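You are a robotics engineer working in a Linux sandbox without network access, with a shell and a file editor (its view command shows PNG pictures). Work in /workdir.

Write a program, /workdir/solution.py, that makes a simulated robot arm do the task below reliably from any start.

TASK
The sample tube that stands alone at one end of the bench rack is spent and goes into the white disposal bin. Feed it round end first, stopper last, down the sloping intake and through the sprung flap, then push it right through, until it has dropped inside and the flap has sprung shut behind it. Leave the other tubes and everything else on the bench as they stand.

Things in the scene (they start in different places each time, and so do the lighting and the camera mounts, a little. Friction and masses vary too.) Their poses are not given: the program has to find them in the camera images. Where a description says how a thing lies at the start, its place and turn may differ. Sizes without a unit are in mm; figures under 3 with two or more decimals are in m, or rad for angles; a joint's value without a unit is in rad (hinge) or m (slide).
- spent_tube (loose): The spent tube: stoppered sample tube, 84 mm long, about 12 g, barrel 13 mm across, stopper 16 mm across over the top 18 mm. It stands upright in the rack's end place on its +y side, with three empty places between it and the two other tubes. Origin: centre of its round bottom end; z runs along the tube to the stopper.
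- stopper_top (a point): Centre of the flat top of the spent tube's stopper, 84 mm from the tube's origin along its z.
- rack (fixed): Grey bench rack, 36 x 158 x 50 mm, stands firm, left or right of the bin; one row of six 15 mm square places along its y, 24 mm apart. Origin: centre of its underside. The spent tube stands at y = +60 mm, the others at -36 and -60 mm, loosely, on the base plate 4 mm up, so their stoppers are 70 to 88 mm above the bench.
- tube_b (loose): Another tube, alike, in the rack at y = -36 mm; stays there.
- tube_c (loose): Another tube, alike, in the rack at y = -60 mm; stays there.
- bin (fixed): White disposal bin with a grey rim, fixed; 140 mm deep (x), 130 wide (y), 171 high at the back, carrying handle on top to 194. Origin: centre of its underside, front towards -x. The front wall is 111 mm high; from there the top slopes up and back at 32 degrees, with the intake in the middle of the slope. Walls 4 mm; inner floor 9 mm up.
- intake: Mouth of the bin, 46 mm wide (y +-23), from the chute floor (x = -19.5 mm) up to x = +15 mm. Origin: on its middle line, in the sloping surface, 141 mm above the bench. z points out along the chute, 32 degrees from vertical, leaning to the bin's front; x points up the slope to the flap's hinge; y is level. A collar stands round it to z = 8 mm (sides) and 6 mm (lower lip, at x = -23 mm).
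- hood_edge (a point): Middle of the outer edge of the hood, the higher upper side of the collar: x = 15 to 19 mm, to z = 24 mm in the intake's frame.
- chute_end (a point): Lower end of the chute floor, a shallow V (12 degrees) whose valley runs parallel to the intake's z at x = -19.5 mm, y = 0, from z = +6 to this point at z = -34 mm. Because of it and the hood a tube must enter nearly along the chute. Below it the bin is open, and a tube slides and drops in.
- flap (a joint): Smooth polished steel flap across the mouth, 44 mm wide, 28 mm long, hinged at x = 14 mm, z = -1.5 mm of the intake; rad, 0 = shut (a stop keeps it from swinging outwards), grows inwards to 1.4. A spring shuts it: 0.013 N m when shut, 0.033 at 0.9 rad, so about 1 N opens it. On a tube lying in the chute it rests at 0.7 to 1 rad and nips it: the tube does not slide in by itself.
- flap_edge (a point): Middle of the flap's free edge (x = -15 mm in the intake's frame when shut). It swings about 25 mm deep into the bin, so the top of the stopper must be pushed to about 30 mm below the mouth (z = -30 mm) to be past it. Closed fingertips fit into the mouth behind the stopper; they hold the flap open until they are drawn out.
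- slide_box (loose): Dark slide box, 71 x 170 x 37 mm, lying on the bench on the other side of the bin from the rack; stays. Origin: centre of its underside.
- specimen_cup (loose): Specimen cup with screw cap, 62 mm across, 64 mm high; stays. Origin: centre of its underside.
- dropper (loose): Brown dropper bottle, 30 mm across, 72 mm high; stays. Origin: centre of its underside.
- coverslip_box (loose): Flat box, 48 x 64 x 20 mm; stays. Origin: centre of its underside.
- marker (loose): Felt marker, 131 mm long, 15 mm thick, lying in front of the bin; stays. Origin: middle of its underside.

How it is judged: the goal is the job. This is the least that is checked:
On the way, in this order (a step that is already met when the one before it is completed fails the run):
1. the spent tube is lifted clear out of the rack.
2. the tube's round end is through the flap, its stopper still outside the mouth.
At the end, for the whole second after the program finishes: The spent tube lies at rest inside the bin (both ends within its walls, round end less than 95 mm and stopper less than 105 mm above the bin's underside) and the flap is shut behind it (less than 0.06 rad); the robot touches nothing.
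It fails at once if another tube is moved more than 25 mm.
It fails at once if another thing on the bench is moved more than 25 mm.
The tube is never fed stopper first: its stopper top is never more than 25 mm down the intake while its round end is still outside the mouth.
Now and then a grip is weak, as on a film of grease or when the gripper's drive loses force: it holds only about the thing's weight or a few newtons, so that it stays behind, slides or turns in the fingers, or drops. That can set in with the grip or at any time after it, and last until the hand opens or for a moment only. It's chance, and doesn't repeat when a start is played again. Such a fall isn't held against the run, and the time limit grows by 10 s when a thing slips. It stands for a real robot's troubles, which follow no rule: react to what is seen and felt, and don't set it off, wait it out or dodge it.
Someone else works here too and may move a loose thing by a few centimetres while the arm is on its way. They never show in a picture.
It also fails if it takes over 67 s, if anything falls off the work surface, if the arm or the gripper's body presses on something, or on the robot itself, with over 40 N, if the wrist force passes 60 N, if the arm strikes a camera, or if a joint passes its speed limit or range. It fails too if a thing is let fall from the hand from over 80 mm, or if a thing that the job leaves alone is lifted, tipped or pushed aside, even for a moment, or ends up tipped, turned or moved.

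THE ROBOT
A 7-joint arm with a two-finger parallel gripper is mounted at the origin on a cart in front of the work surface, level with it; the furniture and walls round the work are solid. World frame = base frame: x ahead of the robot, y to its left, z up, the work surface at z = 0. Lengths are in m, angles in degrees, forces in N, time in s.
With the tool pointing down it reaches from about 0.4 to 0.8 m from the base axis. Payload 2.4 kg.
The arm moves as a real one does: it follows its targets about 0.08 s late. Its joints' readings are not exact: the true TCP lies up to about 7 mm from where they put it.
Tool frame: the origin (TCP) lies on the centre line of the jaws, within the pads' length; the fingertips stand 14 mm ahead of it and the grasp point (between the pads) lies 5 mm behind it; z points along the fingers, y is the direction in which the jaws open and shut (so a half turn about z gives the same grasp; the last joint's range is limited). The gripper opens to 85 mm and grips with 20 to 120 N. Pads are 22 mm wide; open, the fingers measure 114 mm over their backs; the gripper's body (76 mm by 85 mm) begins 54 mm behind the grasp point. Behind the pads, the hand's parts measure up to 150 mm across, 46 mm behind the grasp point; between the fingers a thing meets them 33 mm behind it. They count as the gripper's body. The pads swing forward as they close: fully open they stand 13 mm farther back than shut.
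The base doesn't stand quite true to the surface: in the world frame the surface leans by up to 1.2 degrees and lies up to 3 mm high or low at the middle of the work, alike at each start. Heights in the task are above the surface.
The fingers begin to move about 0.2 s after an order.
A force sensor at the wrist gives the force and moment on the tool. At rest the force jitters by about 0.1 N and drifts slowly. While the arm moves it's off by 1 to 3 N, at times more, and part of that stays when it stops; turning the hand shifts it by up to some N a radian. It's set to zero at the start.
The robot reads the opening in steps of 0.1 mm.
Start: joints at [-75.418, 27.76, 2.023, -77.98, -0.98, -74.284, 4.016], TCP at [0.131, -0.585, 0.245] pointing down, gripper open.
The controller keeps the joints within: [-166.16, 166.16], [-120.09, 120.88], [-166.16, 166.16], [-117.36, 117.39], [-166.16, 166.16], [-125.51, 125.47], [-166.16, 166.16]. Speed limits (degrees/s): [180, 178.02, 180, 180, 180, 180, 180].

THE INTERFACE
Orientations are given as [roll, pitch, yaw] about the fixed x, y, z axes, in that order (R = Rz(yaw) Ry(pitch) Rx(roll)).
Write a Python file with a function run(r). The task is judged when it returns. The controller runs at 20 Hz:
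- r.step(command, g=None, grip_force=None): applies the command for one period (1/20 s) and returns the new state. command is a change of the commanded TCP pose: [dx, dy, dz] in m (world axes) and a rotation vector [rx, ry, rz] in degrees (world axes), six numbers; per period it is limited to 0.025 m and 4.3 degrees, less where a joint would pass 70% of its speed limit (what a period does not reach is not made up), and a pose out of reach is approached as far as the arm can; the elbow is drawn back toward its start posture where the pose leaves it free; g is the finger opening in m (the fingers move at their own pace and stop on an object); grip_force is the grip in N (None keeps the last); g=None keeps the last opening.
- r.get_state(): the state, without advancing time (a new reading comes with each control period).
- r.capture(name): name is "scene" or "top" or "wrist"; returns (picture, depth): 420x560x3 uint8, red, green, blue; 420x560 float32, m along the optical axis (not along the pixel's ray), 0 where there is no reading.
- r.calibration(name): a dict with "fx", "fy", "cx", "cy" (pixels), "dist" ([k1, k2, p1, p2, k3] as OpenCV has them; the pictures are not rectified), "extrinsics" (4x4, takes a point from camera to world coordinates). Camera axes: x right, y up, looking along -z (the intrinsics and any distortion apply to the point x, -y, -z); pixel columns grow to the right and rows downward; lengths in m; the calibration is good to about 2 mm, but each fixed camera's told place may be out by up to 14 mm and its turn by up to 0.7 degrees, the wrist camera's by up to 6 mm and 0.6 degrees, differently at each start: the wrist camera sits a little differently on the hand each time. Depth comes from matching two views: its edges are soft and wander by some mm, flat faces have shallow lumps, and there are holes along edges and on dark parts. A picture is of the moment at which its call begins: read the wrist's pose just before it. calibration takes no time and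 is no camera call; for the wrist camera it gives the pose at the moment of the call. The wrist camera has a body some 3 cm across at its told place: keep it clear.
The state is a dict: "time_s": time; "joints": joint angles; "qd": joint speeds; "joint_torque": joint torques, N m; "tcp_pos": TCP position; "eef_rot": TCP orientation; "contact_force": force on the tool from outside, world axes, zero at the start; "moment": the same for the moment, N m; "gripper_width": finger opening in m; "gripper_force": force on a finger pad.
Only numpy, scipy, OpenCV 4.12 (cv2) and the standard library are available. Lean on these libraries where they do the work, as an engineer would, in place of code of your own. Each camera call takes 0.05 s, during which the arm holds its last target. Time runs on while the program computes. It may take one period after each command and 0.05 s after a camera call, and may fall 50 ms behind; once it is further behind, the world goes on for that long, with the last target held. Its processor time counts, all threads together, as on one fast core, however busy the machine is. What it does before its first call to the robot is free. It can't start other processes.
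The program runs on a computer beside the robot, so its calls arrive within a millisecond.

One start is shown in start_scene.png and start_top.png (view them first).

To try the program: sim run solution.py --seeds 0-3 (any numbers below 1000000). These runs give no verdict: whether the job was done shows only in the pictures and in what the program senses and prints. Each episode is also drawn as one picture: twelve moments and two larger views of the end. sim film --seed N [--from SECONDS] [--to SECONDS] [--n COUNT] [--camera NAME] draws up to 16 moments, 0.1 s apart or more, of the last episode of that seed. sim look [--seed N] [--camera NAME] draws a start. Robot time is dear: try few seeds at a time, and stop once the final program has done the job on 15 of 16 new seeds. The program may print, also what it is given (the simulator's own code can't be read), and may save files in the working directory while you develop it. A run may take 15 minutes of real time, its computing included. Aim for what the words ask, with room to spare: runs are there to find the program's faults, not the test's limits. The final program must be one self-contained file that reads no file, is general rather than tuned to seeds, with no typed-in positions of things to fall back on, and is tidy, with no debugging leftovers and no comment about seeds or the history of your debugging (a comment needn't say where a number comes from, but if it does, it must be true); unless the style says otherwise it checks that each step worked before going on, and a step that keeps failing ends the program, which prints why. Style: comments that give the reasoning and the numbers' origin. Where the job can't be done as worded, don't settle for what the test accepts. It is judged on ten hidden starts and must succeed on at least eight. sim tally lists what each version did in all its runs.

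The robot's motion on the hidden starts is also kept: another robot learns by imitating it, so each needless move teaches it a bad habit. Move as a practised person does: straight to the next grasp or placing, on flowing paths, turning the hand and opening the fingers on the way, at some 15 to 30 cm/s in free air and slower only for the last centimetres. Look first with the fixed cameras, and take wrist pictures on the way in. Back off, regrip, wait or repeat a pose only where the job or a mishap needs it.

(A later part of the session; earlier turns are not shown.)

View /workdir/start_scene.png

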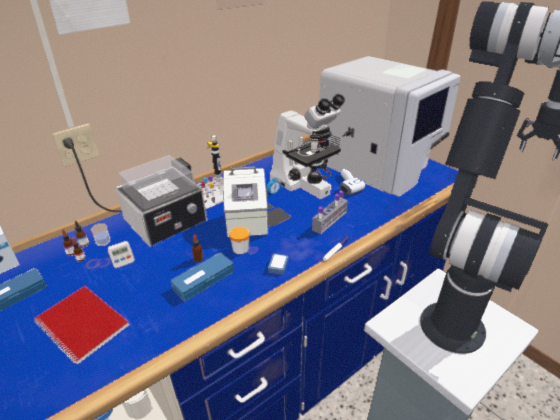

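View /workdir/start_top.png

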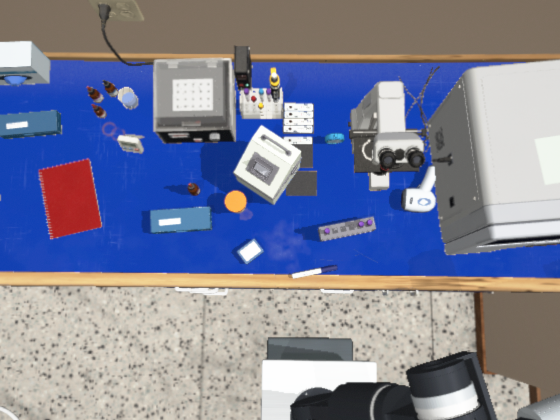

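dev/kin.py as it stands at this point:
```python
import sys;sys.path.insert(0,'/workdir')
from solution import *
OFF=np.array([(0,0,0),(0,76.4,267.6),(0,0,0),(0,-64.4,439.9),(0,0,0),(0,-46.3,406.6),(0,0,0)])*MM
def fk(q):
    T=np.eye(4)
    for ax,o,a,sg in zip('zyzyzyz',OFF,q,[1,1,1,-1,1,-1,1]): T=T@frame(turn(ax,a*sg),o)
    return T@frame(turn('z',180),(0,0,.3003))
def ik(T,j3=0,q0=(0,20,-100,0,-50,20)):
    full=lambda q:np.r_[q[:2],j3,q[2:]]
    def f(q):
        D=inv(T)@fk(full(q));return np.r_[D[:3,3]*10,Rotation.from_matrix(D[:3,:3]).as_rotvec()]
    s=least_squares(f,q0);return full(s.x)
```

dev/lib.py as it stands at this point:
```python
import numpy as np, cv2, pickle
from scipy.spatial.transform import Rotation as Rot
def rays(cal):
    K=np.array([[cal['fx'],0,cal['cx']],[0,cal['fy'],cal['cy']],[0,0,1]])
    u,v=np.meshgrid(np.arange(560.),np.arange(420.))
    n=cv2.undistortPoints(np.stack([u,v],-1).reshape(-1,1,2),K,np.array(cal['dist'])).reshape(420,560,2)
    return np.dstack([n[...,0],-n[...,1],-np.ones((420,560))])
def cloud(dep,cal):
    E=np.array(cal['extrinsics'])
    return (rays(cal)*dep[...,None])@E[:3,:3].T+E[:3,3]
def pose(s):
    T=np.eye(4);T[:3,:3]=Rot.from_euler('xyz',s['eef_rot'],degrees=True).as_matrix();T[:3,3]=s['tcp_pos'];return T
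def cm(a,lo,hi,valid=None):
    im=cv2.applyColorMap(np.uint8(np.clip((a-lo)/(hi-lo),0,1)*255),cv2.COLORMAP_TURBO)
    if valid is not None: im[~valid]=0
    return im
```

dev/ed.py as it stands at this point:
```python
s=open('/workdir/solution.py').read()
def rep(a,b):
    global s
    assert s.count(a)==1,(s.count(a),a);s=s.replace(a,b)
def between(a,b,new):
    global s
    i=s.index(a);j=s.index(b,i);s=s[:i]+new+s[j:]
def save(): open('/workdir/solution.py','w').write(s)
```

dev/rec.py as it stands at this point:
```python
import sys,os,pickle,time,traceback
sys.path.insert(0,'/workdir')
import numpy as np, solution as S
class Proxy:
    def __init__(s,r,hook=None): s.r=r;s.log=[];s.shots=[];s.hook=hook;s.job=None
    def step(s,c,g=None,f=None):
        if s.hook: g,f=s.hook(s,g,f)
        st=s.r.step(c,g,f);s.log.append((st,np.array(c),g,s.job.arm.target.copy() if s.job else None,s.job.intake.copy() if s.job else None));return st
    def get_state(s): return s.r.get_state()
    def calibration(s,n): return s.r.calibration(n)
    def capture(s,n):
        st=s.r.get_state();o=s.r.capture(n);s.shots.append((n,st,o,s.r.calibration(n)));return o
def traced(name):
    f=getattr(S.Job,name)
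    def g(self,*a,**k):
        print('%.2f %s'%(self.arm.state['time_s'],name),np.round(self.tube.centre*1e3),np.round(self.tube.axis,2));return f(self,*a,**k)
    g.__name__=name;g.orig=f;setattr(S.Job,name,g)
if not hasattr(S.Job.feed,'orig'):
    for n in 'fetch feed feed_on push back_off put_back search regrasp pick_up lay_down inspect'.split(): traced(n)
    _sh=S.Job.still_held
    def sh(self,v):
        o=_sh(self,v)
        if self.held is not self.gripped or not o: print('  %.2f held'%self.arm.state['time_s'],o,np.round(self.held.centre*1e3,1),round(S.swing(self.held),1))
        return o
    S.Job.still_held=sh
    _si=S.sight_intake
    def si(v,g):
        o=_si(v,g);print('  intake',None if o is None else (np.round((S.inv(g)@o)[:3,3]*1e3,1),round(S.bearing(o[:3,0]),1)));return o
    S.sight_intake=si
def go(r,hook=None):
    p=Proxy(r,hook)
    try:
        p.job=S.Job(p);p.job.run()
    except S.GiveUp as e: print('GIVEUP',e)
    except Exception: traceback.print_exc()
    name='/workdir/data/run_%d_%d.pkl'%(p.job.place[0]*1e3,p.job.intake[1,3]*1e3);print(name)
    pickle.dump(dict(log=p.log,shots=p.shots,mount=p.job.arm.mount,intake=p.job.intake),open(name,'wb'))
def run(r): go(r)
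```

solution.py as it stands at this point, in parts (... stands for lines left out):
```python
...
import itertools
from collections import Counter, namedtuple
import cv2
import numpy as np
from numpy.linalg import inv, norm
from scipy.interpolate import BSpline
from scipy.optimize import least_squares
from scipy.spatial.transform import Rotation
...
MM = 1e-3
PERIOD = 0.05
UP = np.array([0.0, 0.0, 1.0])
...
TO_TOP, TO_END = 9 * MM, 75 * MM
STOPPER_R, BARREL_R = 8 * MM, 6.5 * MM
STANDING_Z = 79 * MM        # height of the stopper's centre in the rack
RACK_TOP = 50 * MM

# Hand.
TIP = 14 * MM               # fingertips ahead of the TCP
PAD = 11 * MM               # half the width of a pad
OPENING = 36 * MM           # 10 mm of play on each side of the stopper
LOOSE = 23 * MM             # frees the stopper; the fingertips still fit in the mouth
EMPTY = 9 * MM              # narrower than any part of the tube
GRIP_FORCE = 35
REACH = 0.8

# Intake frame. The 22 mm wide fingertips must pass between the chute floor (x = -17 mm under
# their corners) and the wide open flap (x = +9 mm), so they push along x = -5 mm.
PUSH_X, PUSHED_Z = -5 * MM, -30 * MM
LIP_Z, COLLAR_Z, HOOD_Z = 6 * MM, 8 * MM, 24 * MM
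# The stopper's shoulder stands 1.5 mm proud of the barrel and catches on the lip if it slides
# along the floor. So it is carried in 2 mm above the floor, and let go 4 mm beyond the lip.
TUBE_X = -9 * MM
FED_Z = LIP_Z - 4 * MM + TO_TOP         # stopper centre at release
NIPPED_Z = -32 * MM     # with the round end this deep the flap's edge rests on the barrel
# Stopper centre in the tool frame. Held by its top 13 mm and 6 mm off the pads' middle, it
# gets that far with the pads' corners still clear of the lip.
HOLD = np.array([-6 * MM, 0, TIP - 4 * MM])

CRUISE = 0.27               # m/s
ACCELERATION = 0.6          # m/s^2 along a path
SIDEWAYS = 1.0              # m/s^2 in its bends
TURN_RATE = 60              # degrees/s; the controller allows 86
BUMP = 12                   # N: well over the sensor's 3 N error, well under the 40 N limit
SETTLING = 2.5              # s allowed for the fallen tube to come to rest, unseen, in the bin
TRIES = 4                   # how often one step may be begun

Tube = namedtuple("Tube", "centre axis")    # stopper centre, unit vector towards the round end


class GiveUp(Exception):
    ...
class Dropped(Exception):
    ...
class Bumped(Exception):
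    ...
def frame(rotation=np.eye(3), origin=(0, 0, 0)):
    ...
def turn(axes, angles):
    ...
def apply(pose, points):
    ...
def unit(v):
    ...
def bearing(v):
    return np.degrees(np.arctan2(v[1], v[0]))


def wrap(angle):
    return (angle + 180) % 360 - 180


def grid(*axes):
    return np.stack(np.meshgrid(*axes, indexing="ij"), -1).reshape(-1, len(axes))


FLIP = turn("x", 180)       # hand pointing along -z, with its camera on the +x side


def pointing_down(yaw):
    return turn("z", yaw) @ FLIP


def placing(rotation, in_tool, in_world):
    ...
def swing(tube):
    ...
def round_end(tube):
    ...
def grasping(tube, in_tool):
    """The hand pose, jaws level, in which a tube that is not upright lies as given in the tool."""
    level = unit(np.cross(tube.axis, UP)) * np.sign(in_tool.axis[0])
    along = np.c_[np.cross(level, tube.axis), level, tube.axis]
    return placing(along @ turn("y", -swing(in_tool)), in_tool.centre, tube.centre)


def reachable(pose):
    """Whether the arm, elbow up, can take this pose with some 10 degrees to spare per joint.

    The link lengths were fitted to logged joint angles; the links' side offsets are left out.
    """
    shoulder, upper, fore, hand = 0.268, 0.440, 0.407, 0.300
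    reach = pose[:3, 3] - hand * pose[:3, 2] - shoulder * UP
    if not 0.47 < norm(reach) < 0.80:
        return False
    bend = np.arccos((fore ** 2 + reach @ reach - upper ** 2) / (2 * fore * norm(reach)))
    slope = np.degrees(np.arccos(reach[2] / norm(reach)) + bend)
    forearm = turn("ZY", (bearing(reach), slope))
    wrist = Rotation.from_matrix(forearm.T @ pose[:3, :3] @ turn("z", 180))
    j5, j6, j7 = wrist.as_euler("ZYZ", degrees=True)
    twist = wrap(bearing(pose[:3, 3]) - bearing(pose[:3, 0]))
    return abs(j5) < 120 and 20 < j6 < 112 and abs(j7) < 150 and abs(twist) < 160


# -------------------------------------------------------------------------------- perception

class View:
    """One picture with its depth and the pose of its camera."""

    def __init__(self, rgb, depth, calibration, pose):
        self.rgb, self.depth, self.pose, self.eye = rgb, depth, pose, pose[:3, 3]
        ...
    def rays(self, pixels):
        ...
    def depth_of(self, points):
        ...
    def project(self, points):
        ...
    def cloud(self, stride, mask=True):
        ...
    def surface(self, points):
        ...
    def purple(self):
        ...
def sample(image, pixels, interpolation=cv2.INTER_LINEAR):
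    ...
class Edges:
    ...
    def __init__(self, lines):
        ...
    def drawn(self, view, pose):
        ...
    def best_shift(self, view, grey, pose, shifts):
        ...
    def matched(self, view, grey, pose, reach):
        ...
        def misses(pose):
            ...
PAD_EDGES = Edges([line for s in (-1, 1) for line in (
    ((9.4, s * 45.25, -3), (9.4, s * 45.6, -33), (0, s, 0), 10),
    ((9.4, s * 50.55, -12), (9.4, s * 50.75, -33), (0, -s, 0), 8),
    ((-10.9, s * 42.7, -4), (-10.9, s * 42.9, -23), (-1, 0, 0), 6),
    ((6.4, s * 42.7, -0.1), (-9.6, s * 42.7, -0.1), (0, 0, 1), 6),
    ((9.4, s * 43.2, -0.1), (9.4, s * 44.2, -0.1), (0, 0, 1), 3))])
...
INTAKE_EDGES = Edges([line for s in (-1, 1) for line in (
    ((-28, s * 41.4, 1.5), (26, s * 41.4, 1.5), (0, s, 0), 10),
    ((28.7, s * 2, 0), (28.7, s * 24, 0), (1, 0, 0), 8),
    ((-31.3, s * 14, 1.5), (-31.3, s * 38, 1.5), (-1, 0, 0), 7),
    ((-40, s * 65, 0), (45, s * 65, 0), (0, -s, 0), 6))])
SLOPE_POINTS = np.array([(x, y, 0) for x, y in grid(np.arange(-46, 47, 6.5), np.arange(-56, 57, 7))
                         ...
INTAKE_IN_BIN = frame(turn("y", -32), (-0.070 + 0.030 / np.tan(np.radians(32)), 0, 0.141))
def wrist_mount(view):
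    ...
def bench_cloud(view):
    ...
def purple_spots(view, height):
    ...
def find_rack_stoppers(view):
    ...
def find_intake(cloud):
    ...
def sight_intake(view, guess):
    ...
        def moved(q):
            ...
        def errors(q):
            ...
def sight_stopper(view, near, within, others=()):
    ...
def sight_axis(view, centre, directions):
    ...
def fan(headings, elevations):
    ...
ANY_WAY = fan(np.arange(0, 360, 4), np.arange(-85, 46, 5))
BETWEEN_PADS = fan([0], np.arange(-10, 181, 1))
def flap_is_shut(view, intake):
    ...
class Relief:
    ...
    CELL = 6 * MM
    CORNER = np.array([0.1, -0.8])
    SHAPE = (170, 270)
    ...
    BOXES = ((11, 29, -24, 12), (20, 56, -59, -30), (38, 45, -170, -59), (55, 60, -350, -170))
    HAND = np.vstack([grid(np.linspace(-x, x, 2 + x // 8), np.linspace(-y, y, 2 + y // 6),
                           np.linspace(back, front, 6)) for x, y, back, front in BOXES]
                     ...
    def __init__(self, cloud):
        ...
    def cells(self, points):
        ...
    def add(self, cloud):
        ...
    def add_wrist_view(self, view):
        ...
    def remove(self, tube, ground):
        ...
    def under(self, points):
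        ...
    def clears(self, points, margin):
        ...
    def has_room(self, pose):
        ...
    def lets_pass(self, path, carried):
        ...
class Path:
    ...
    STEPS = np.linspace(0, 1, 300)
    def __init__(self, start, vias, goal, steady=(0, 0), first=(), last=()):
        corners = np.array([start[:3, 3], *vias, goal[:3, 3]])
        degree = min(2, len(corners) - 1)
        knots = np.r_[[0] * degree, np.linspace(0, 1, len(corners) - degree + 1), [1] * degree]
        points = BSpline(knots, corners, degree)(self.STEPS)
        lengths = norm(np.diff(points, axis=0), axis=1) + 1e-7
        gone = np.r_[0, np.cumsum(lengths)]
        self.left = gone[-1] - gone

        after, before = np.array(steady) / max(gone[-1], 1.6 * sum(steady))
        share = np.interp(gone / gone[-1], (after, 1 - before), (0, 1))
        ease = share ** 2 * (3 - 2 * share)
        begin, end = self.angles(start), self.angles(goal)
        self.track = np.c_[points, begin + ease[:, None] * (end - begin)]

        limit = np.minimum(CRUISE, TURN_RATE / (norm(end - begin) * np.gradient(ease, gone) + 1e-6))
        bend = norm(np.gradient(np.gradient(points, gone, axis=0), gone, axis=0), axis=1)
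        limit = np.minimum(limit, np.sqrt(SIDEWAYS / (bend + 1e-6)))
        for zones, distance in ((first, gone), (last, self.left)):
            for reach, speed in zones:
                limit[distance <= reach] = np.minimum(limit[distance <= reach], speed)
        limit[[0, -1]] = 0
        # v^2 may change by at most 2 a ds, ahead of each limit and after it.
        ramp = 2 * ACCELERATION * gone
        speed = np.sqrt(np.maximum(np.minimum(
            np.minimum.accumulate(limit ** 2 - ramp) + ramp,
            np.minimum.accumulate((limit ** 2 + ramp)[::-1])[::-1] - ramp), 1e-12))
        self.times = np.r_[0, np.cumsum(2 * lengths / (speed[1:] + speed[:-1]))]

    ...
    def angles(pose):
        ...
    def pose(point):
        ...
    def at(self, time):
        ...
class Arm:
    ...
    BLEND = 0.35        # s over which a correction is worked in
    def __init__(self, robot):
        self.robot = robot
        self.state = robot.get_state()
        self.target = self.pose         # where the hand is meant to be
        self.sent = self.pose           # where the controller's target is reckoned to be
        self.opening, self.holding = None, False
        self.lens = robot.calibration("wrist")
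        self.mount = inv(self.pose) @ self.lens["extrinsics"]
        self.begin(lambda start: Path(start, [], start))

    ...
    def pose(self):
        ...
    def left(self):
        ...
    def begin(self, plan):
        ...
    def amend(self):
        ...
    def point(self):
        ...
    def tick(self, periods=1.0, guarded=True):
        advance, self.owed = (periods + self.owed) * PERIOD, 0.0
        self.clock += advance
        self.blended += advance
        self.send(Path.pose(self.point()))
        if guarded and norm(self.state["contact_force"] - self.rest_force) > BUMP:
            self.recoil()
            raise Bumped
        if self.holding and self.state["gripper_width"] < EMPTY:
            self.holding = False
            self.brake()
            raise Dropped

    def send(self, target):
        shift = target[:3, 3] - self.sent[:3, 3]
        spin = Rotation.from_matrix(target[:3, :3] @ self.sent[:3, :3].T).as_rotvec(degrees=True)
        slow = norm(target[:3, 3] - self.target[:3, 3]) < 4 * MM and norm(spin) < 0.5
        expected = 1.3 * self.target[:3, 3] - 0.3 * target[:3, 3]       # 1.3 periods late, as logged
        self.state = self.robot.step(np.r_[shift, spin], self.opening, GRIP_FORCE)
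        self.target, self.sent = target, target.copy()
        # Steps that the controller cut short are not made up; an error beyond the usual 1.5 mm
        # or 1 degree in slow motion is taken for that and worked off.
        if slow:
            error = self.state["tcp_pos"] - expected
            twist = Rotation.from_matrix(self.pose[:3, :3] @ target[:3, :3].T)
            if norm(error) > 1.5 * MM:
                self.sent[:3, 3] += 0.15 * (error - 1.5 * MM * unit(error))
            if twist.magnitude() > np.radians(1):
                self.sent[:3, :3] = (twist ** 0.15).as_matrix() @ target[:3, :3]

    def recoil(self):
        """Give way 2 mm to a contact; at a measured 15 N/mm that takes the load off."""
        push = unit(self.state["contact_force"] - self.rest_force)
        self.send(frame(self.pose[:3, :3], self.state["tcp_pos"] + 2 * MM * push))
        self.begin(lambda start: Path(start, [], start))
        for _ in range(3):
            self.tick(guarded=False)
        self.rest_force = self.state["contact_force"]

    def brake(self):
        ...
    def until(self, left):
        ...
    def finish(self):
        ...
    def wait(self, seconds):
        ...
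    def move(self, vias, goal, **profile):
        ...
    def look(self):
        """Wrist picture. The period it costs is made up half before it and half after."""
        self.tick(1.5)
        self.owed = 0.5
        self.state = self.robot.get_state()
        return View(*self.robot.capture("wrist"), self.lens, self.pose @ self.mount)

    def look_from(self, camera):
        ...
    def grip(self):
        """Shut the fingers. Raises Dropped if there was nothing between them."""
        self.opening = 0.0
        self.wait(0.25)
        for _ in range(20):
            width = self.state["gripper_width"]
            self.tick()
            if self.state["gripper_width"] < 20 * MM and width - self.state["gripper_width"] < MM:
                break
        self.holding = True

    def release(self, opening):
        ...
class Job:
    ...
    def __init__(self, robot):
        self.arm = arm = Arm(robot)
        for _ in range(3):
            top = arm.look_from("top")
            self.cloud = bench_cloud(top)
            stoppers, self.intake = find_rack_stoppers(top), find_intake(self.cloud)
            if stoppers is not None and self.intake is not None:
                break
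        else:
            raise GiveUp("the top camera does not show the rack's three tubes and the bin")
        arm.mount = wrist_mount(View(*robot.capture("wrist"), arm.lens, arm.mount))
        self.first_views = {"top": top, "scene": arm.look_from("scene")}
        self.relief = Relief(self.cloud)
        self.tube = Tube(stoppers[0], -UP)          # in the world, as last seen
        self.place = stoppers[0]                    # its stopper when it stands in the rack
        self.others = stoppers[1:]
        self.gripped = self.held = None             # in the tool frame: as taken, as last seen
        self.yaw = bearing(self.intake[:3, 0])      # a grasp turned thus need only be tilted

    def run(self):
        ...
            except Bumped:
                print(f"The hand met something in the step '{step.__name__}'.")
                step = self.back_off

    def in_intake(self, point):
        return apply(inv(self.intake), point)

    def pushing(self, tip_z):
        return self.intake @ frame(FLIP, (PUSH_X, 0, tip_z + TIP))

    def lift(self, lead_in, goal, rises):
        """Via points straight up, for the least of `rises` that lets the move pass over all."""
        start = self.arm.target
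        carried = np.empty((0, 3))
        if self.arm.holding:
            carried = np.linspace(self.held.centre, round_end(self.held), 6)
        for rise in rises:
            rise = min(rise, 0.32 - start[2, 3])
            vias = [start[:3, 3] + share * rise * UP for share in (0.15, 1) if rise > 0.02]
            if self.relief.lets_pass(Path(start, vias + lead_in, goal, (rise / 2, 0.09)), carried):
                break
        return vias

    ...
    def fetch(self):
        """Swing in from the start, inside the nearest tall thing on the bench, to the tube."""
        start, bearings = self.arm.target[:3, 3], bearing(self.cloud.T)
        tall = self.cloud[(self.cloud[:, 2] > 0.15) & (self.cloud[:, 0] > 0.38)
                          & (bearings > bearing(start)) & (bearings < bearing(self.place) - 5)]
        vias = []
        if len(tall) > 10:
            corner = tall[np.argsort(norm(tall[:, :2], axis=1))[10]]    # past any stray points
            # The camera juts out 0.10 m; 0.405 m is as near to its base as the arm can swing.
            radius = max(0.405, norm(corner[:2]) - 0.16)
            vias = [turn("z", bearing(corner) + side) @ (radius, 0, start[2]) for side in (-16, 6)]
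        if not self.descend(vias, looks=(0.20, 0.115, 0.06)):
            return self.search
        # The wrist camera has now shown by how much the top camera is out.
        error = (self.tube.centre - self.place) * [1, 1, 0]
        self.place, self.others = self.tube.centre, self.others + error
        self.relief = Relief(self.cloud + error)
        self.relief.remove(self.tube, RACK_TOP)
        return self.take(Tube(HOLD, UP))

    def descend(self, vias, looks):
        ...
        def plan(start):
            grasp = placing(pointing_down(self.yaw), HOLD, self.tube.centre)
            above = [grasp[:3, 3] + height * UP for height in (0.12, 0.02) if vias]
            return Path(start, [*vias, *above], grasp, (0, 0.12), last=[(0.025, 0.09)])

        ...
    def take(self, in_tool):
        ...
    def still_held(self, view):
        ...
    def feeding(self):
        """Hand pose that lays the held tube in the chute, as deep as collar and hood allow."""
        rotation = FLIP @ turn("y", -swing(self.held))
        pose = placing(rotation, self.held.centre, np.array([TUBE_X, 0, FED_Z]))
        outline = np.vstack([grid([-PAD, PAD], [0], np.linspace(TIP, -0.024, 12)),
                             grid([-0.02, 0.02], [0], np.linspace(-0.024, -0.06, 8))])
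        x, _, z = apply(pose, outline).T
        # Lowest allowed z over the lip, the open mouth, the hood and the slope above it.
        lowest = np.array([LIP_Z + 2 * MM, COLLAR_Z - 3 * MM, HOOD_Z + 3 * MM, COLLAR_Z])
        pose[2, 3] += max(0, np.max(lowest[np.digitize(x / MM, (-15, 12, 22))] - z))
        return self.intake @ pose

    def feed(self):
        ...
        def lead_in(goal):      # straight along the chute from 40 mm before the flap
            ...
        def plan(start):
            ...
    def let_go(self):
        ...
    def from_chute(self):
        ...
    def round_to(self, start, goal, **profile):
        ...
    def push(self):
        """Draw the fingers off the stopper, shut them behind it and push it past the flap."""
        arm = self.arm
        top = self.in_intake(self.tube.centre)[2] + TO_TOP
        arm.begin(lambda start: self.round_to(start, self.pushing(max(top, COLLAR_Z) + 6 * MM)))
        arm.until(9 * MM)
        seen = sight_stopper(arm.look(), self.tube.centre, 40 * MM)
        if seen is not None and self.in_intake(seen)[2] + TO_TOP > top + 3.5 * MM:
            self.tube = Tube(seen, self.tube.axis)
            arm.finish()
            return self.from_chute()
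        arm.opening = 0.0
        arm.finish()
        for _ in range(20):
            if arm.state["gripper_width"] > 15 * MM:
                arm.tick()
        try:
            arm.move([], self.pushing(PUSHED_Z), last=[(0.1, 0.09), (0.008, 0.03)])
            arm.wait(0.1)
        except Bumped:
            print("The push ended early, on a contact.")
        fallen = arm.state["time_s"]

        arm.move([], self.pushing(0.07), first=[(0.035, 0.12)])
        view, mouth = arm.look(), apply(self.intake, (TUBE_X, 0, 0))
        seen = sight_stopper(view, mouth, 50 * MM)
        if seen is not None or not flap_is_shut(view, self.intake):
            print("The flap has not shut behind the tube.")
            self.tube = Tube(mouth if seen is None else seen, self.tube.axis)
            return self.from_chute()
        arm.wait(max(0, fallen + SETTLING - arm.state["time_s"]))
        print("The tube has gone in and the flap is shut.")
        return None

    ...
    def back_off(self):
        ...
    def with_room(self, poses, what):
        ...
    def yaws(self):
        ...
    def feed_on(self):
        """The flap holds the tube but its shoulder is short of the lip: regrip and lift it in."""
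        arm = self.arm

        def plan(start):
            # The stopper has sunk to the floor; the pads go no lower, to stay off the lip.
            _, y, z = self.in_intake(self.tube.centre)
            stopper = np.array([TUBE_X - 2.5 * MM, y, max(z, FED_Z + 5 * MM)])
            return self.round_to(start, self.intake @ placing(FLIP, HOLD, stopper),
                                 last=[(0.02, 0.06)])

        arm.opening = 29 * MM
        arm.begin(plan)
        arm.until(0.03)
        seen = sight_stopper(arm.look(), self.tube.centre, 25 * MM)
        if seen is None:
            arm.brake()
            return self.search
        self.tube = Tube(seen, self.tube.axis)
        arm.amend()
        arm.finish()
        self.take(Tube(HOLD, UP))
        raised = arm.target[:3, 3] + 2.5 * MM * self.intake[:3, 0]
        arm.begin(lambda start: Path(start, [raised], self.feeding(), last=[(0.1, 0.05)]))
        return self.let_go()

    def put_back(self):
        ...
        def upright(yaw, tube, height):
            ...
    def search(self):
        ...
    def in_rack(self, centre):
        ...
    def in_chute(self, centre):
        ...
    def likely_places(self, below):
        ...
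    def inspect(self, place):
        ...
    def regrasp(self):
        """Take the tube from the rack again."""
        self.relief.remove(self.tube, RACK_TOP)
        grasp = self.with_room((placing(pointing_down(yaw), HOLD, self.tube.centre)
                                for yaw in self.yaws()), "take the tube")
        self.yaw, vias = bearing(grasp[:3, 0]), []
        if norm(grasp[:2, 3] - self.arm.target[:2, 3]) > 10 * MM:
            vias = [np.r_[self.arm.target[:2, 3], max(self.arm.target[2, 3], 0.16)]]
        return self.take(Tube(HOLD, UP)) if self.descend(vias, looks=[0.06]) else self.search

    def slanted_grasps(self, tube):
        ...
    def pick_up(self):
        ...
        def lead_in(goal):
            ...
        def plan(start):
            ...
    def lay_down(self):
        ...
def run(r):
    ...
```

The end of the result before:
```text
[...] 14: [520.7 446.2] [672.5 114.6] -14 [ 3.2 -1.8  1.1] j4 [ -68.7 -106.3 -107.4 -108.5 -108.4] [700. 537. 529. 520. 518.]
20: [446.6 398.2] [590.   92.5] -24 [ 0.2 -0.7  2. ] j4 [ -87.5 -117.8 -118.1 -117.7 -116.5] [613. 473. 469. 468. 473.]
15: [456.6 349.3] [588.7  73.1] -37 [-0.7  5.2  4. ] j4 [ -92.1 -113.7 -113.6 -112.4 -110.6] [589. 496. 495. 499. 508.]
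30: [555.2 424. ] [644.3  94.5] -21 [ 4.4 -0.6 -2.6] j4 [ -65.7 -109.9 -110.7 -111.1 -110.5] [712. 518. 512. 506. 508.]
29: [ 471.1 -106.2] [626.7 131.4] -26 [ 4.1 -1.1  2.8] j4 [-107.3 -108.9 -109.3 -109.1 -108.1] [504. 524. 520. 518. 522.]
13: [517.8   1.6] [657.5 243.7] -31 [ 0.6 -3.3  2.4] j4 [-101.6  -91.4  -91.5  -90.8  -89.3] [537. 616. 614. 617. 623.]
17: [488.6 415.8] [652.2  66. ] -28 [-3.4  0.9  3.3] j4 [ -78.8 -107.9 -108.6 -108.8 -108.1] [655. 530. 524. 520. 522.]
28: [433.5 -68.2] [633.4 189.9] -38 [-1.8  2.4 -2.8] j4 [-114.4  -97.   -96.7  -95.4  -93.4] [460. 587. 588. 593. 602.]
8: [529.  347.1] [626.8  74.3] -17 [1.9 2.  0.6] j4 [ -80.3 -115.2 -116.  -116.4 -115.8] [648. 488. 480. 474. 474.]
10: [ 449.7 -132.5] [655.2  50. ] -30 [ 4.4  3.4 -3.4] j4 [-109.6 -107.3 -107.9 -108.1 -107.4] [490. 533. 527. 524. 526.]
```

```bash
cd /workdir; cat > dev/t6.py <<'E'
from kin import *
import pickle
from lib import cm
np.set_printoptions(precision=1,suppress=True,linewidth=190)
tcp=lambda s:frame(turn('xyz',s['eef_rot']),s['tcp_pos'])
for bx,by,yaw in ((.57,.078,-10),(.58,.065,-18),(.57,.03,-6)):
    I=frame(turn('z',yaw),(bx,by,0))@INTAKE_IN_BIN;print(bx,by,yaw)
    for j3 in (20,0,-10,-20,-30,-45,-60,-80): print('  j3',j3,ik(I@frame(FLIP,(-.004,0,.02)),j3,(10-j3,20,-100,0,-50,20)))
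    for tilt in ((4,0),(8,0),(0,8),(0,-8),(0,15),(0,-15)):
        print('  tilt',tilt,ik(I@frame(turn('yx',tilt)@FLIP,(-.004,0,.02)),0))
d=pickle.load(open('data/run_474_213.pkl','rb'))
for s,*_ in d['log'][::12]: print(norm(fk(s['joints'])[:3,3]-s['tcp_pos'])*1e3,end=' ')
n,s,(rgb,dep),cal=d['shots'][-1]
v=View(rgb,dep,cal,d['mount']);P=v.cloud(1,cv2.erode(np.uint8((dep>0)&(dep<.18)),np.ones((3,3)))>0)*1e3
im=np.zeros((600,1000,3),np.uint8);Z=np.full((120,200),-99.)
np.maximum.at(Z,(np.clip(20-P[:,2],0,119).astype(int),np.clip(P[:,1]+100,0,199).astype(int)),P[:,0])
print()
for z in range(14,-70,-4):
    m=(abs(P[:,2]-z)<2)&(abs(P[:,1])<30)
    if m.sum()>5: print(z,'x',np.percentile(P[m,0],[50,90,98]),'y',np.percentile(P[abs(P[:,2]-z)<2,1],[1,99]))
cv2.imwrite('pics/d.png',np.hstack([cv2.resize(cm(Z,0,30,Z>-90),None,fx=5,fy=5,interpolation=0),cv2.resize(np.uint8(255*(rgb[270:,150:350,::-1]/255.)**.4),None,fx=4,fy=4,interpolation=cv2.INTER_CUBIC)]))
E
python3 dev/t6.py
```

View /workdir/pics/d.png

```text
0.57 0.078 -10
  j3 20 [   0.4   10.4   20.  -130.1  -59.8  -21.6   82.3]
  j3 0 [  18.9   13.3    0.  -126.1  -52.1  -18.9   75.7]
  j3 -10 [  28.3   15.5  -10.  -123.9  -45.6  -17.5   70.4]
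  j3 -20 [  37.7   18.2  -20.  -121.5  -35.7  -16.1   62.5]
  j3 -30 [  46.9   21.9  -30.  -118.6  -20.4  -15.3   49.8]
  j3 -45 [  58.2   29.8  -45.  -113.1   13.9  -17.1   20.2]
  j3 -60 [  65.1   40.6  -60.  -108.5   47.9  -24.8   -8.7]
  j3 -80 [  68.    60.9  -80.  -106.1   79.8  -44.7  -30.1]
  tilt (4, 0) [  19.    14.1    0.  -121.8  -35.4  -23.1   59.2]
  tilt (8, 0) [  18.3   15.1    0.  -117.6  -24.3  -28.    48. ]
  tilt (0, 8) [  14.8   12.     0.  -126.8  -32.   -10.2   52.6]
  tilt (0, -8) [  23.5   15.9    0.  -123.2  -55.8  -29.4   82.8]
  tilt (0, 15) [  10.2   11.9    0.  -122.6   19.7  -11.3   -2.3]
  tilt (0, -15) [  27.1   19.     0.  -120.1  -56.1  -38.4   86. ]
0.58 0.065 -18
  j3 20 [   1.7   12.6   20.  -127.2  -60.1  -27.3   89.8]
  j3 0 [  19.8   15.5    0.  -123.2  -52.9  -24.    83.8]
  j3 -10 [  29.    17.6  -10.  -121.1  -47.   -22.3   79.2]
  j3 -20 [  38.1   20.4  -20.  -118.8  -38.4  -20.5   72.6]
  j3 -30 [  46.9   24.2  -30.  -116.2  -25.3  -19.    62.1]
  j3 -45 [  58.1   32.4  -45.  -111.1    5.8  -19.4   36. ]
  j3 -60 [  64.9   43.6  -60.  -106.3   40.7  -25.9    6.7]
  j3 -80 [  67.5   63.4  -80.  -103.3   74.9  -44.2  -17.2]
  tilt (4, 0) [  19.4   16.1    0.  -119.3  -38.9  -27.    69.7]
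  tilt (8, 0) [  18.6   17.     0.  -115.4  -28.1  -31.    58.7]
  tilt (0, 8) [  15.2   13.4    0.  -126.2  -48.6  -13.2   76. ]
  tilt (0, -8) [  24.    18.6    0.  -119.3  -52.9  -34.7   86.9]
  tilt (0, 15) [  12.4   12.8    0.  -125.6  -17.2   -7.    42.5]
  tilt (0, -15) [  27.    21.9    0.  -115.3  -52.1  -43.7   88.5]
0.57 0.03 -6
  j3 20 [  -8.     8.7   20.  -131.8  -53.4  -14.8   66.2]
  j3 0 [  11.    11.8    0.  -127.5  -42.4  -13.3   56.2]
  j3 -10 [  20.7   13.9  -10.  -125.   -33.   -12.6   48.1]
  j3 -20 [  30.2   16.6  -20.  -122.   -19.4  -12.4   36.4]
  j3 -30 [  39.1   20.2  -30.  -118.6   -0.8  -13.2   20.1]
  j3 -45 [  49.8   27.5  -45.  -113.4   30.9  -17.4   -7.8]
  j3 -60 [  56.9   37.8  -60.  -109.8   58.6  -26.4  -30.5]
  j3 -80 [  60.4   58.5  -80.  -108.    85.6  -47.7  -46.6]
  tilt (4, 0) [  11.3   12.7    0.  -122.7  -25.   -19.4   39.1]
  tilt (8, 0) [  10.9   13.8    0.  -118.6  -16.   -25.4   30.1]
  tilt (0, 8) [   6.6   11.5    0.  -123.5    5.9  -12.2    4.9]
  tilt (0, -8) [  15.3   13.4    0.  -126.8  -58.   -22.2   75. ]
  tilt (0, 15) [  -0.6   12.2    0.  -120.1   40.4  -18.9  -34.2]
  tilt (0, -15) [  19.5   15.9    0.  -124.8  -61.4  -31.1   81.7]
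0.0779833587068064 0.07773281823529996 0.07701489428842626 0.07663834919568083 0.07635963115492196 0.0741440073448089 0.07363468716551574 0.07584057925949135 0.0755612703678727 0.07303076995271995 0.07130423880404929 0.07035327784304181 0.0709061396529377 0.06952156406972775 0.06955928913607583 0.07205293353519178 0.07218593129140863 0.07218747940795373 
14 x [8.3 8.8 8.9] y [-6.7  3. ]
10 x [ 9.8 10.9 11. ] y [-13.1  10.4]
6 x [10.8 11.7 11.9] y [-14.   12.4]
2 x [10.9 11.9 12.2] y [-12.9  12.1]
-2 x [ 9.4 11.8 12.1] y [-13.1  12.1]
-6 x [11.2 11.9 12.3] y [-12.7  11.4]
-10 x [11.4 12.1 12.3] y [-12.5  11.2]
-14 x [10.9 12.  12.2] y [-12.2  11.6]
-18 x [11.1 11.8 12.1] y [-10.7  11.7]
-22 x [11.3 11.9 12.1] y [-20.1  14.5]
-26 x [ 8.7 11.9 12.4] y [-27.3  27.4]
-30 x [11.6 13.6 14.2] y [-34.7  32.6]
-34 x [12.3 13.4 14.2] y [-33.8  31.3]
-38 x [12.4 13.9 14.5] y [-34.6  32.6]
-42 x [ 8.  12.9 13.5] y [-35.   35.3]
-46 x [ 9.3 13.  13.8] y [-39.5  39.3]
-50 x [11.7 15.8 16.8] y [-42.5  43.5]
-54 x [17.2 18.  18.4] y [-44.8  45.5]
-58 x [17.4 18.1 18.5] y [-46.6  48.9]
-62 x [17.5 18.2 18.7] y [-50.5  52.6]
-66 x [17.7 18.3 18.6] y [-49.6  55.1]
```

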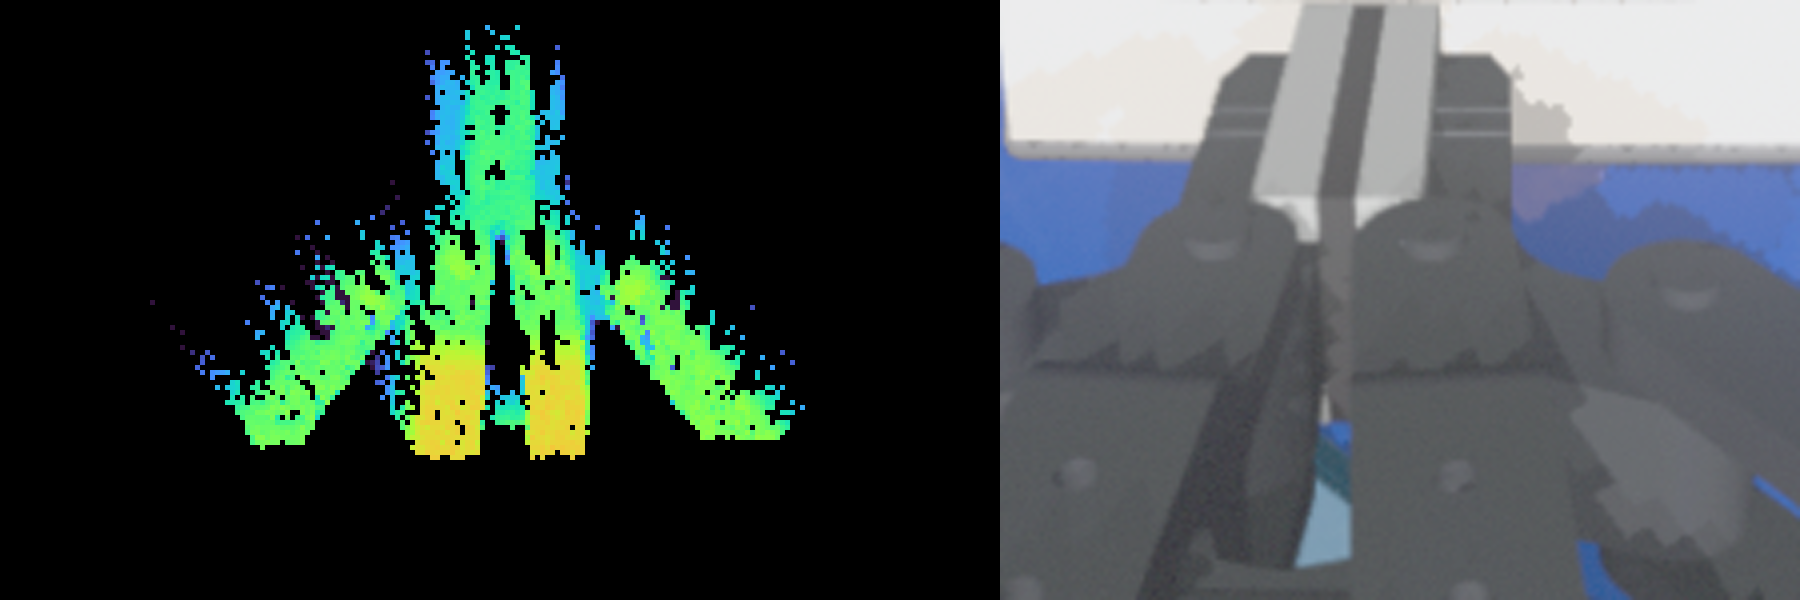

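```bash
cd /workdir; cat > dev/edit3.py <<'E'
from ed import *
between('def reachable(pose):','# -------------------------------------------------------------------------------- perception','''def posture(origins, rotations):
    """Shoulder-to-wrist distance and rough angles of joints 1, 5, 6 and 7 for hand poses.

    The link lengths were fitted to logged joint angles. Leaving out the links' side offsets
    and the elbow's swivel costs about 10 degrees.
    """
    shoulder, upper, fore, hand = 0.268, 0.440, 0.407, 0.300
    reach = origins - hand * rotations[:, :, 2] - shoulder * UP
    span = np.minimum(norm(reach, axis=1), upper + fore - MM)
    slope = (np.arctan2(norm(reach[:, :2], axis=1), reach[:, 2])
             + np.arccos((fore ** 2 + span ** 2 - upper ** 2) / (2 * fore * span)))
    forearm = Rotation.from_euler("ZY", np.c_[bearing(reach.T), np.degrees(slope)], degrees=True)
    wrist = forearm.inv() * Rotation.from_matrix(rotations @ turn("z", 180))
    return span, np.c_[bearing(reach.T), wrist.as_euler("ZYZ", degrees=True)]


def reachable(pose):
    """Whether the arm can take this pose well inside its joints' ranges."""
    (span,), ((_, j5, j6, j7),) = posture(pose[None, :3, 3], pose[None, :3, :3])
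    twist = wrap(bearing(pose[:3, 3]) - bearing(pose[:3, 0]))
    folded = 0.450 + 0.046 * max(0, np.sin(np.radians(-j5)))    # the wrist is offset by 46 mm
    return folded < span < 0.80 and abs(j5) < 120 and 20 < j6 < 112 and max(abs(j7), abs(twist)) < 152


''')
between('# Intake frame. The 22','LIP_Z, COLLAR_Z','''# Intake frame. The 22 mm wide fingertips must pass between the chute floor (x = -18 mm under
# their corners) and the wide open flap (x = +9 mm), so they push along x = -4 mm.
PUSH_X, PUSHED_Z = -4 * MM, -29.5 * MM
# With a bin near the robot, a hand in line with the chute would fold the elbow to its stop.
# It then leans towards the hood, as far as leaves 2 mm between hood and fingers.
FEED_LEAN, PUSH_LEAN = 12, 5
''')
rep('TURN_RATE = 60              # degrees/s; the controller allows 86\n','''# Degrees/s. Round a picture the pace is 1.5 times this, and the controller allows 86 and 126.
TURN_RATE, JOINT_RATE = 56, 78
''')
rep('''        bend = norm(''','''        rotations = turn("ZYX", self.track[:, 3:]) @ FLIP
        joints = np.unwrap(posture(points, rotations)[1], period=360, axis=0)
        limit = np.minimum(limit, JOINT_RATE / (abs(np.gradient(joints, gone, axis=0)).max(1) + 1e-6))
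        bend = norm(''')
rep('''        self.target = self.pose         # where the hand is meant to be
        self.sent = self.pose           # where the controller's target is reckoned to be
''','''        self.target = self.earlier = self.pose      # where the hand is and was meant to be
        self.sent = self.pose                       # the controller's target, as reckoned here
        self.pace = 1.0
''')
rep('advance, self.owed = (periods + self.owed) * PERIOD, 0.0','advance, self.owed = (periods + self.owed) * self.pace * PERIOD, 0.0')
between('    def send(self, target):','    def recoil(self):','''    def send(self, target):
        step = difference(target, self.sent)
        self.state = self.robot.step(step, self.opening, GRIP_FORCE)
        # As logged, the hand is midway between the two targets before this one, to within 1 mm
        # and a fifth of a step. Anything more is a step that the controller cut short and will
        # not make up: it is worked off here, and the move slows down meanwhile.
        error = (difference(self.pose, self.target) + difference(self.pose, self.earlier)) / 2
        stride = difference(target, self.target)
        shift = beyond(error[:3], 1 * MM + 0.2 * norm(stride[:3]))
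        spin = beyond(error[3:], 0.5 + 0.2 * norm(stride[3:]))
        self.sent = frame(Rotation.from_rotvec(0.3 * spin, degrees=True).as_matrix() @ target[:3, :3],
                          target[:3, 3] + 0.3 * shift)
        self.pace = min(self.pace + 0.15, np.interp(norm(shift), (2 * MM, 6 * MM), (1, 0.15)))
        self.earlier, self.target = self.target, target

''')
rep('''        self.owed = 0.5
''','''        self.owed, self.earlier = 0.5, self.target
''')
rep('''def grid(*axes):''','''def difference(pose, other):
    """Shift and rotation vector, in world axes, that lead from the other pose to this one."""
    spin = Rotation.from_matrix(pose[:3, :3] @ other[:3, :3].T).as_rotvec(degrees=True)
    return np.r_[pose[:3, 3] - other[:3, 3], spin]


def beyond(v, tolerance):
    return v * (1 - tolerance / max(norm(v), tolerance))


def grid(*axes):''')
rep('''        self.send(frame(self.pose[:3, :3], self.state["tcp_pos"] + 2 * MM * push))
''','''        self.earlier = self.target = self.pose
        self.send(frame(self.pose[:3, :3], self.state["tcp_pos"] + 2 * MM * push))
''')
rep('''        self.yaw = bearing(self.intake[:3, 0])      # a grasp turned thus need only be tilted
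''','''        self.lean = self.needed_lean()
        self.yaw = self.grasp_yaw()
''')
between('    def pushing(self, tip_z):','    def lift(self','''    def needed_lean(self):
        """The elbow has 5 degrees left at a span of 0.505 m; each degree of lean adds 5 mm."""
        hand = self.intake @ frame(FLIP, (0, 0, 0.08))
        span = posture(hand[None, :3, 3], hand[None, :3, :3])[0][0]
        return np.clip((0.505 - span) / 0.005, 0, FEED_LEAN)

    def upright_grasp(self, yaw):
        return placing(pointing_down(yaw) @ turn("y", -self.lean), HOLD, self.tube.centre)

    def grasp_yaw(self):
        """The bin's own yaw, or the nearest that keeps the wrist camera off tall things."""
        tall = self.cloud[(self.cloud[:, 2] > 0.16) & (self.cloud[:, 0] > 0.38), :2]

        def gap(yaw):       # 15 mm of camera, 25 mm of survey error and 25 mm to spare suffice
            camera = apply(self.upright_grasp(yaw), self.arm.mount[:3, 3])
            return min(np.partition(norm(tall - camera[:2], axis=1), 3)[3], 65 * MM)
        return max(bearing(self.intake[:3, 0]) + np.array([0, -15, 15, -30, 30, -45, 45, 60, 75]),
                   key=gap)

    def pushing(self, tip_z, y=0.0):
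        """Hand pose with the fingertips on the pushing line, which a lean tilts a little."""
        lean = min(self.lean, PUSH_LEAN)
        x = PUSH_X + 0.45 * np.radians(lean) * min(tip_z, 0.03)
        return self.intake @ placing(FLIP @ turn("y", -lean), TIP * UP, np.array([x, y, tip_z]))

''')
rep('''        return self.take(Tube(HOLD, UP))

    def descend''','''        return self.take(Tube(HOLD, turn("y", self.lean) @ UP))

    def descend''')
rep("grasp = placing(pointing_down(self.yaw), HOLD, self.tube.centre)","grasp = self.upright_grasp(self.yaw)")
rep('''        grasp = self.with_room((placing(pointing_down(yaw), HOLD, self.tube.centre)
                                for yaw in self.yaws()), "take the tube")
''','''        grasp = self.with_room(map(self.upright_grasp, self.yaws()), "take the tube")
''')
rep('''        return self.take(Tube(HOLD, UP)) if self.descend(vias, looks=[0.06]) else self.search
''','''        if not self.descend(vias, looks=[0.06]):
            return self.search
        return self.take(Tube(HOLD, turn("y", self.lean) @ UP))
''')
rep('''            return self.round_to(start, self.intake @ placing(FLIP, HOLD, stopper),
                                 last=[(0.02, 0.06)])''','''            goal = self.intake @ placing(FLIP @ turn("y", -self.lean), HOLD, stopper)
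            return self.round_to(start, goal, last=[(0.02, 0.06)])''')
rep('''        self.take(Tube(HOLD, UP))
        raised''','''        self.take(Tube(HOLD, turn("y", self.lean) @ UP))
        raised''')
rep('''        outline = np.vstack([grid([-PAD, PAD], [0], np.linspace(TIP, -0.024, 12)),
                             grid([-0.02, 0.02], [0], np.linspace(-0.024, -0.06, 8))])
''','')
rep('apply(pose, outline)','apply(pose, FINGER_SIDES)')
rep('COLLAR_Z - 3 * MM, HOOD_Z','2 * MM, HOOD_Z')
rep('''FLIP = turn''','''# The fingers' outline seen along the jaws' axis, measured in wrist depth pictures.
FINGER_SIDES = np.vstack([grid([-half, half], [0], np.linspace(front, back, 12)) * MM
                          for half, front, back in ((11, 14, -24), (13.5, -24, -49), (20, -49, -60))])

FLIP = turn''')
rep("PAD = 11 * MM               # half the width of a pad\n","")
between('        top = self.in_intake(self.tube.centre)[2] + TO_TOP\n','        for _ in range(20):\n            if arm.state["gripper_width"] > 15','''        _, y, z = self.in_intake(self.tube.centre)
        y = np.clip(y, -6 * MM, 6 * MM)         # the shut fingers have 8 mm of play each side
        behind = max(z + TO_TOP, COLLAR_Z) + 6 * MM
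        arm.begin(lambda start: self.round_to(start, self.pushing(behind, y)))
        arm.until(9 * MM)
        view = arm.look()
        seen = sight_stopper(view, self.tube.centre, 40 * MM)
        if seen is not None and self.in_intake(seen)[2] + TO_TOP > behind - 2.5 * MM:
            self.tube = Tube(seen, self.tube.axis)
            arm.finish()
            return self.from_chute()
        arm.opening = 0.0
        arm.finish()
        intake = sight_intake(view, self.intake)        # the closest sighting is the best
        self.intake = self.intake if intake is None else intake
''')
rep("self.pushing(PUSHED_Z), last","self.pushing(PUSHED_Z, y), last")
rep("arm.move([], self.pushing(0.07), first=[(0.035, 0.12)])","arm.move([], self.pushing(0.06, y), first=[(0.035, 0.12)])")
save()
E
cd dev; python3 edit3.py; cd ..; sed -i 's/print(name)$/print(name,"lean %.0f yaw %.0f"%(p.job.lean,p.job.yaw),"j4 %.1f"%min(s[0]["joints"][3] for s in p.log))/' dev/rec.py; sim run dev/rec.py --seeds 26,3,24,16
```

```text
seed 26: ran (17.75 s)
  peaks (forces smoothed over 0.04 s; joint_speed as a share of its limit): {'wrist_N': 28.94, 'joint_speed': 0.33}
  printed:
    0.00 fetch [474. 420.  79.] [-0. -0. -1.]
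    5.45 feed [486. 419.  77.] [-0. -0. -1.]
      intake None
      intake None
      intake None
    7.90 feed [486. 419.  77.] [-0. -0. -1.]
      intake (array([15.8,  3.5, -7.1]), np.float64(-16.9))
      intake (array([ 0.1,  0.1, -0.7]), np.float64(-16.8))
    The tube is not between the fingers any more.
    9.55 search [486. 419.  77.] [-0. -0. -1.]
    10.05 inspect [486. 419.  77.] [-0. -0. -1.]
    10.85 inspect [486. 419.  77.] [-0. -0. -1.]
    12.65 inspect [486. 419.  77.] [-0. -0. -1.]
    14.85 inspect [486. 419.  77.] [-0. -0. -1.]
    GIVEUP no camera shows the tube
    /workdir/data/run_485_82.pkl lean 12 yaw -10 j4 -112.7
seed 3: ran (12.3 s)
  peaks (forces smoothed over 0.04 s; joint_speed as a share of its limit): {'wrist_N': 2.74, 'joint_speed': 0.5}
  printed:
    0.00 fetch [462. -77.  79.] [-0. -0. -1.]
    3.75 feed [463. -58.  81.] [-0. -0. -1.]
      intake None
      intake (array([-4.4, 15.7,  5.6]), np.float64(-20.0))
      intake (array([-0.5,  0.1, -1. ]), np.float64(-20.0))
      6.45 held False [-4.4 -0.   9.8] -18.4
    6.80 push [541. 174. 148.] [ 0.08 -0.03 -1.  ]
      intake (array([ 0.9, -0.4, -0.8]), np.float64(-20.0))
    The tube has gone in and the flap is shut.
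    /workdir/data/run_463_169.pkl lean 8 yaw -18 j4 -113.9
seed 24: ran (22.15 s)
  peaks (forces smoothed over 0.04 s; joint_speed as a share of its limit): {'wrist_N': 22.52, 'joint_speed': 0.72}
  printed:
    0.00 fetch [ 458. -145.   79.] [-0. -0. -1.]
    3.60 feed [ 472. -160.   80.] [-0. -0. -1.]
      intake (array([15.9, -9.4, -5.7]), np.float64(-22.5))
      intake (array([-1.5,  0.3, -2.2]), np.float64(-22.1))
      intake (array([ 0.1, -0.4, -0.4]), np.float64(-22.0))
      6.35 held False [-5.  -0.   9.2] -46.3
    6.55 put_back [560.  63. 147.] [-0.41  0.16 -0.9 ]
    The tube has shifted in the fingers; standing it in the rack to take it afresh.
    The hand met something in the step 'put_back'.
    7.10 back_off [560.  63. 147.] [-0.41  0.16 -0.9 ]
    7.75 feed [560.  63. 147.] [-0.41  0.16 -0.9 ]
      10.75 held True [-5.6 -0.   9.8] 8.5
      10.85 held True [-5.6 -0.   9.8] 8.5
      intake None
      11.00 held True [-5.6 -0.   9.8] 8.5
      intake None
      11.15 held True [-5.6 -0.   9.8] 8.5
      intake None
    11.55 feed [560.  63. 147.] [-0.41  0.16 -0.9 ]
      15.65 held True [-5.6 -0.   9.8] 8.5
      15.75 held True [-5.6 -0.   9.8] 8.5
      intake (array([-0.5,  1.4, -1.1]), np.float64(-21.8))
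      15.90 held True [-5.6 -0.   9.8] 8.5
      intake (array([ 0.1, -0.2,  0. ]), np.float64(-21.8))
      16.05 held True [-5.6 -0.   9.8] 8.5
      intake (array([-0.1, -0.2,  0. ]), np.float64(-22.0))
      16.30 held True [-5.6 -0.   9.8] 8.5
    16.65 push [560.  64. 145.] [ 0.49 -0.2  -0.85]
      intake (array([ 0.2, -0.4,  0.3]), np.float64(-21.9))
    The tube has gone in and the flap is shut.
    /workdir/data/run_472_58.pkl lean 12 yaw -33 j4 -117.2
seed 16: ran (22.95 s)
  peaks (forces smoothed over 0.04 s; joint_speed as a share of its limit): {'wrist_N': 28.45, 'joint_speed': 0.72}
  printed:
    0.00 fetch [ 401. -182.   79.] [-0. -0. -1.]
    3.40 feed [ 411. -164.   81.] [-0. -0. -1.]
      intake None
      intake (array([-4. , 20.6,  3.3]), np.float64(-26.8))
      intake (array([ 0. , -0.2,  0. ]), np.float64(-26.7))
      6.20 held False [-4.5 -0.   9.5] -50.8
    6.35 put_back [583.  63. 147.] [-0.39  0.19 -0.9 ]
    The tube has shifted in the fingers; standing it in the rack to take it afresh.
    The hand met something in the step 'put_back'.
    6.90 back_off [583.  63. 147.] [-0.39  0.19 -0.9 ]
    7.55 feed [583.  63. 147.] [-0.39  0.19 -0.9 ]
      9.25 held True [-4.5 -0.  10. ] 6.2
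      9.35 held True [-4.5 -0.  10. ] 6.2
      intake None
      9.50 held True [-4.5 -0.  10. ] 6.2
      intake None
      9.65 held True [-4.5 -0.  10. ] 6.2
      intake None
    The hand met something in the step 'feed'.
    10.15 back_off [583.  63. 147.] [-0.39  0.19 -0.9 ]
    10.85 feed [583.  63. 147.] [-0.39  0.19 -0.9 ]
      11.90 held False [-1.5 -0.   7.9] 32.1
    12.25 put_back [583.  63. 147.] [-0.39  0.19 -0.9 ]
    The tube has shifted in the fingers; standing it in the rack to take it afresh.
      14.35 held False [-1.4 -0.   7.8] 31.8
      15.05 held False [-1.4 -0.   7.8] 31.8
    16.30 search [ 411. -164.   81.] [-0. -0. -1.]
    16.80 regrasp [ 409. -164.   80.] [-0. -0. -1.]
    17.40 feed [ 409. -164.   80.] [-0. -0. -1.]
      18.00 held True [-2.9 -0.  11.7] 10.3
      18.75 held True [-2.9 -0.  11.7] 10.3
      intake None
      19.05 held True [-2.9 -0.  11.7] 10.3
      intake (array([-0.2,  0.3, -0. ]), np.float64(-26.6))
      19.35 held True [-2.9 -0.  11.7] 10.3
      intake (array([-0.1,  0.1, -0. ]), np.float64(-26.7))
      20.30 held False [-2.9 -0.  11.7] 72.0
    20.45 put_back [582.  64. 146.] [ 0.89 -0.45  0.06]
    The tube has shifted in the fingers; standing it in the rack to take it afresh.
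    The hand met something in the step 'put_back'.
    21.00 back_off [582.  64. 146.] [ 0.89 -0.45  0.06]
    GIVEUP the step 'feed' keeps failing
    /workdir/data/run_409_57.pkl lean 6 yaw -27 j4 -117.2
seed 3 drawn, picture: /workdir/pics/film_45_3.png
seed 16 drawn, picture: /workdir/pics/film_45_16.png
seed 24 drawn, picture: /workdir/pics/film_45_24.png
seed 26 drawn, picture: /workdir/pics/film_45_26.png
4 run
```

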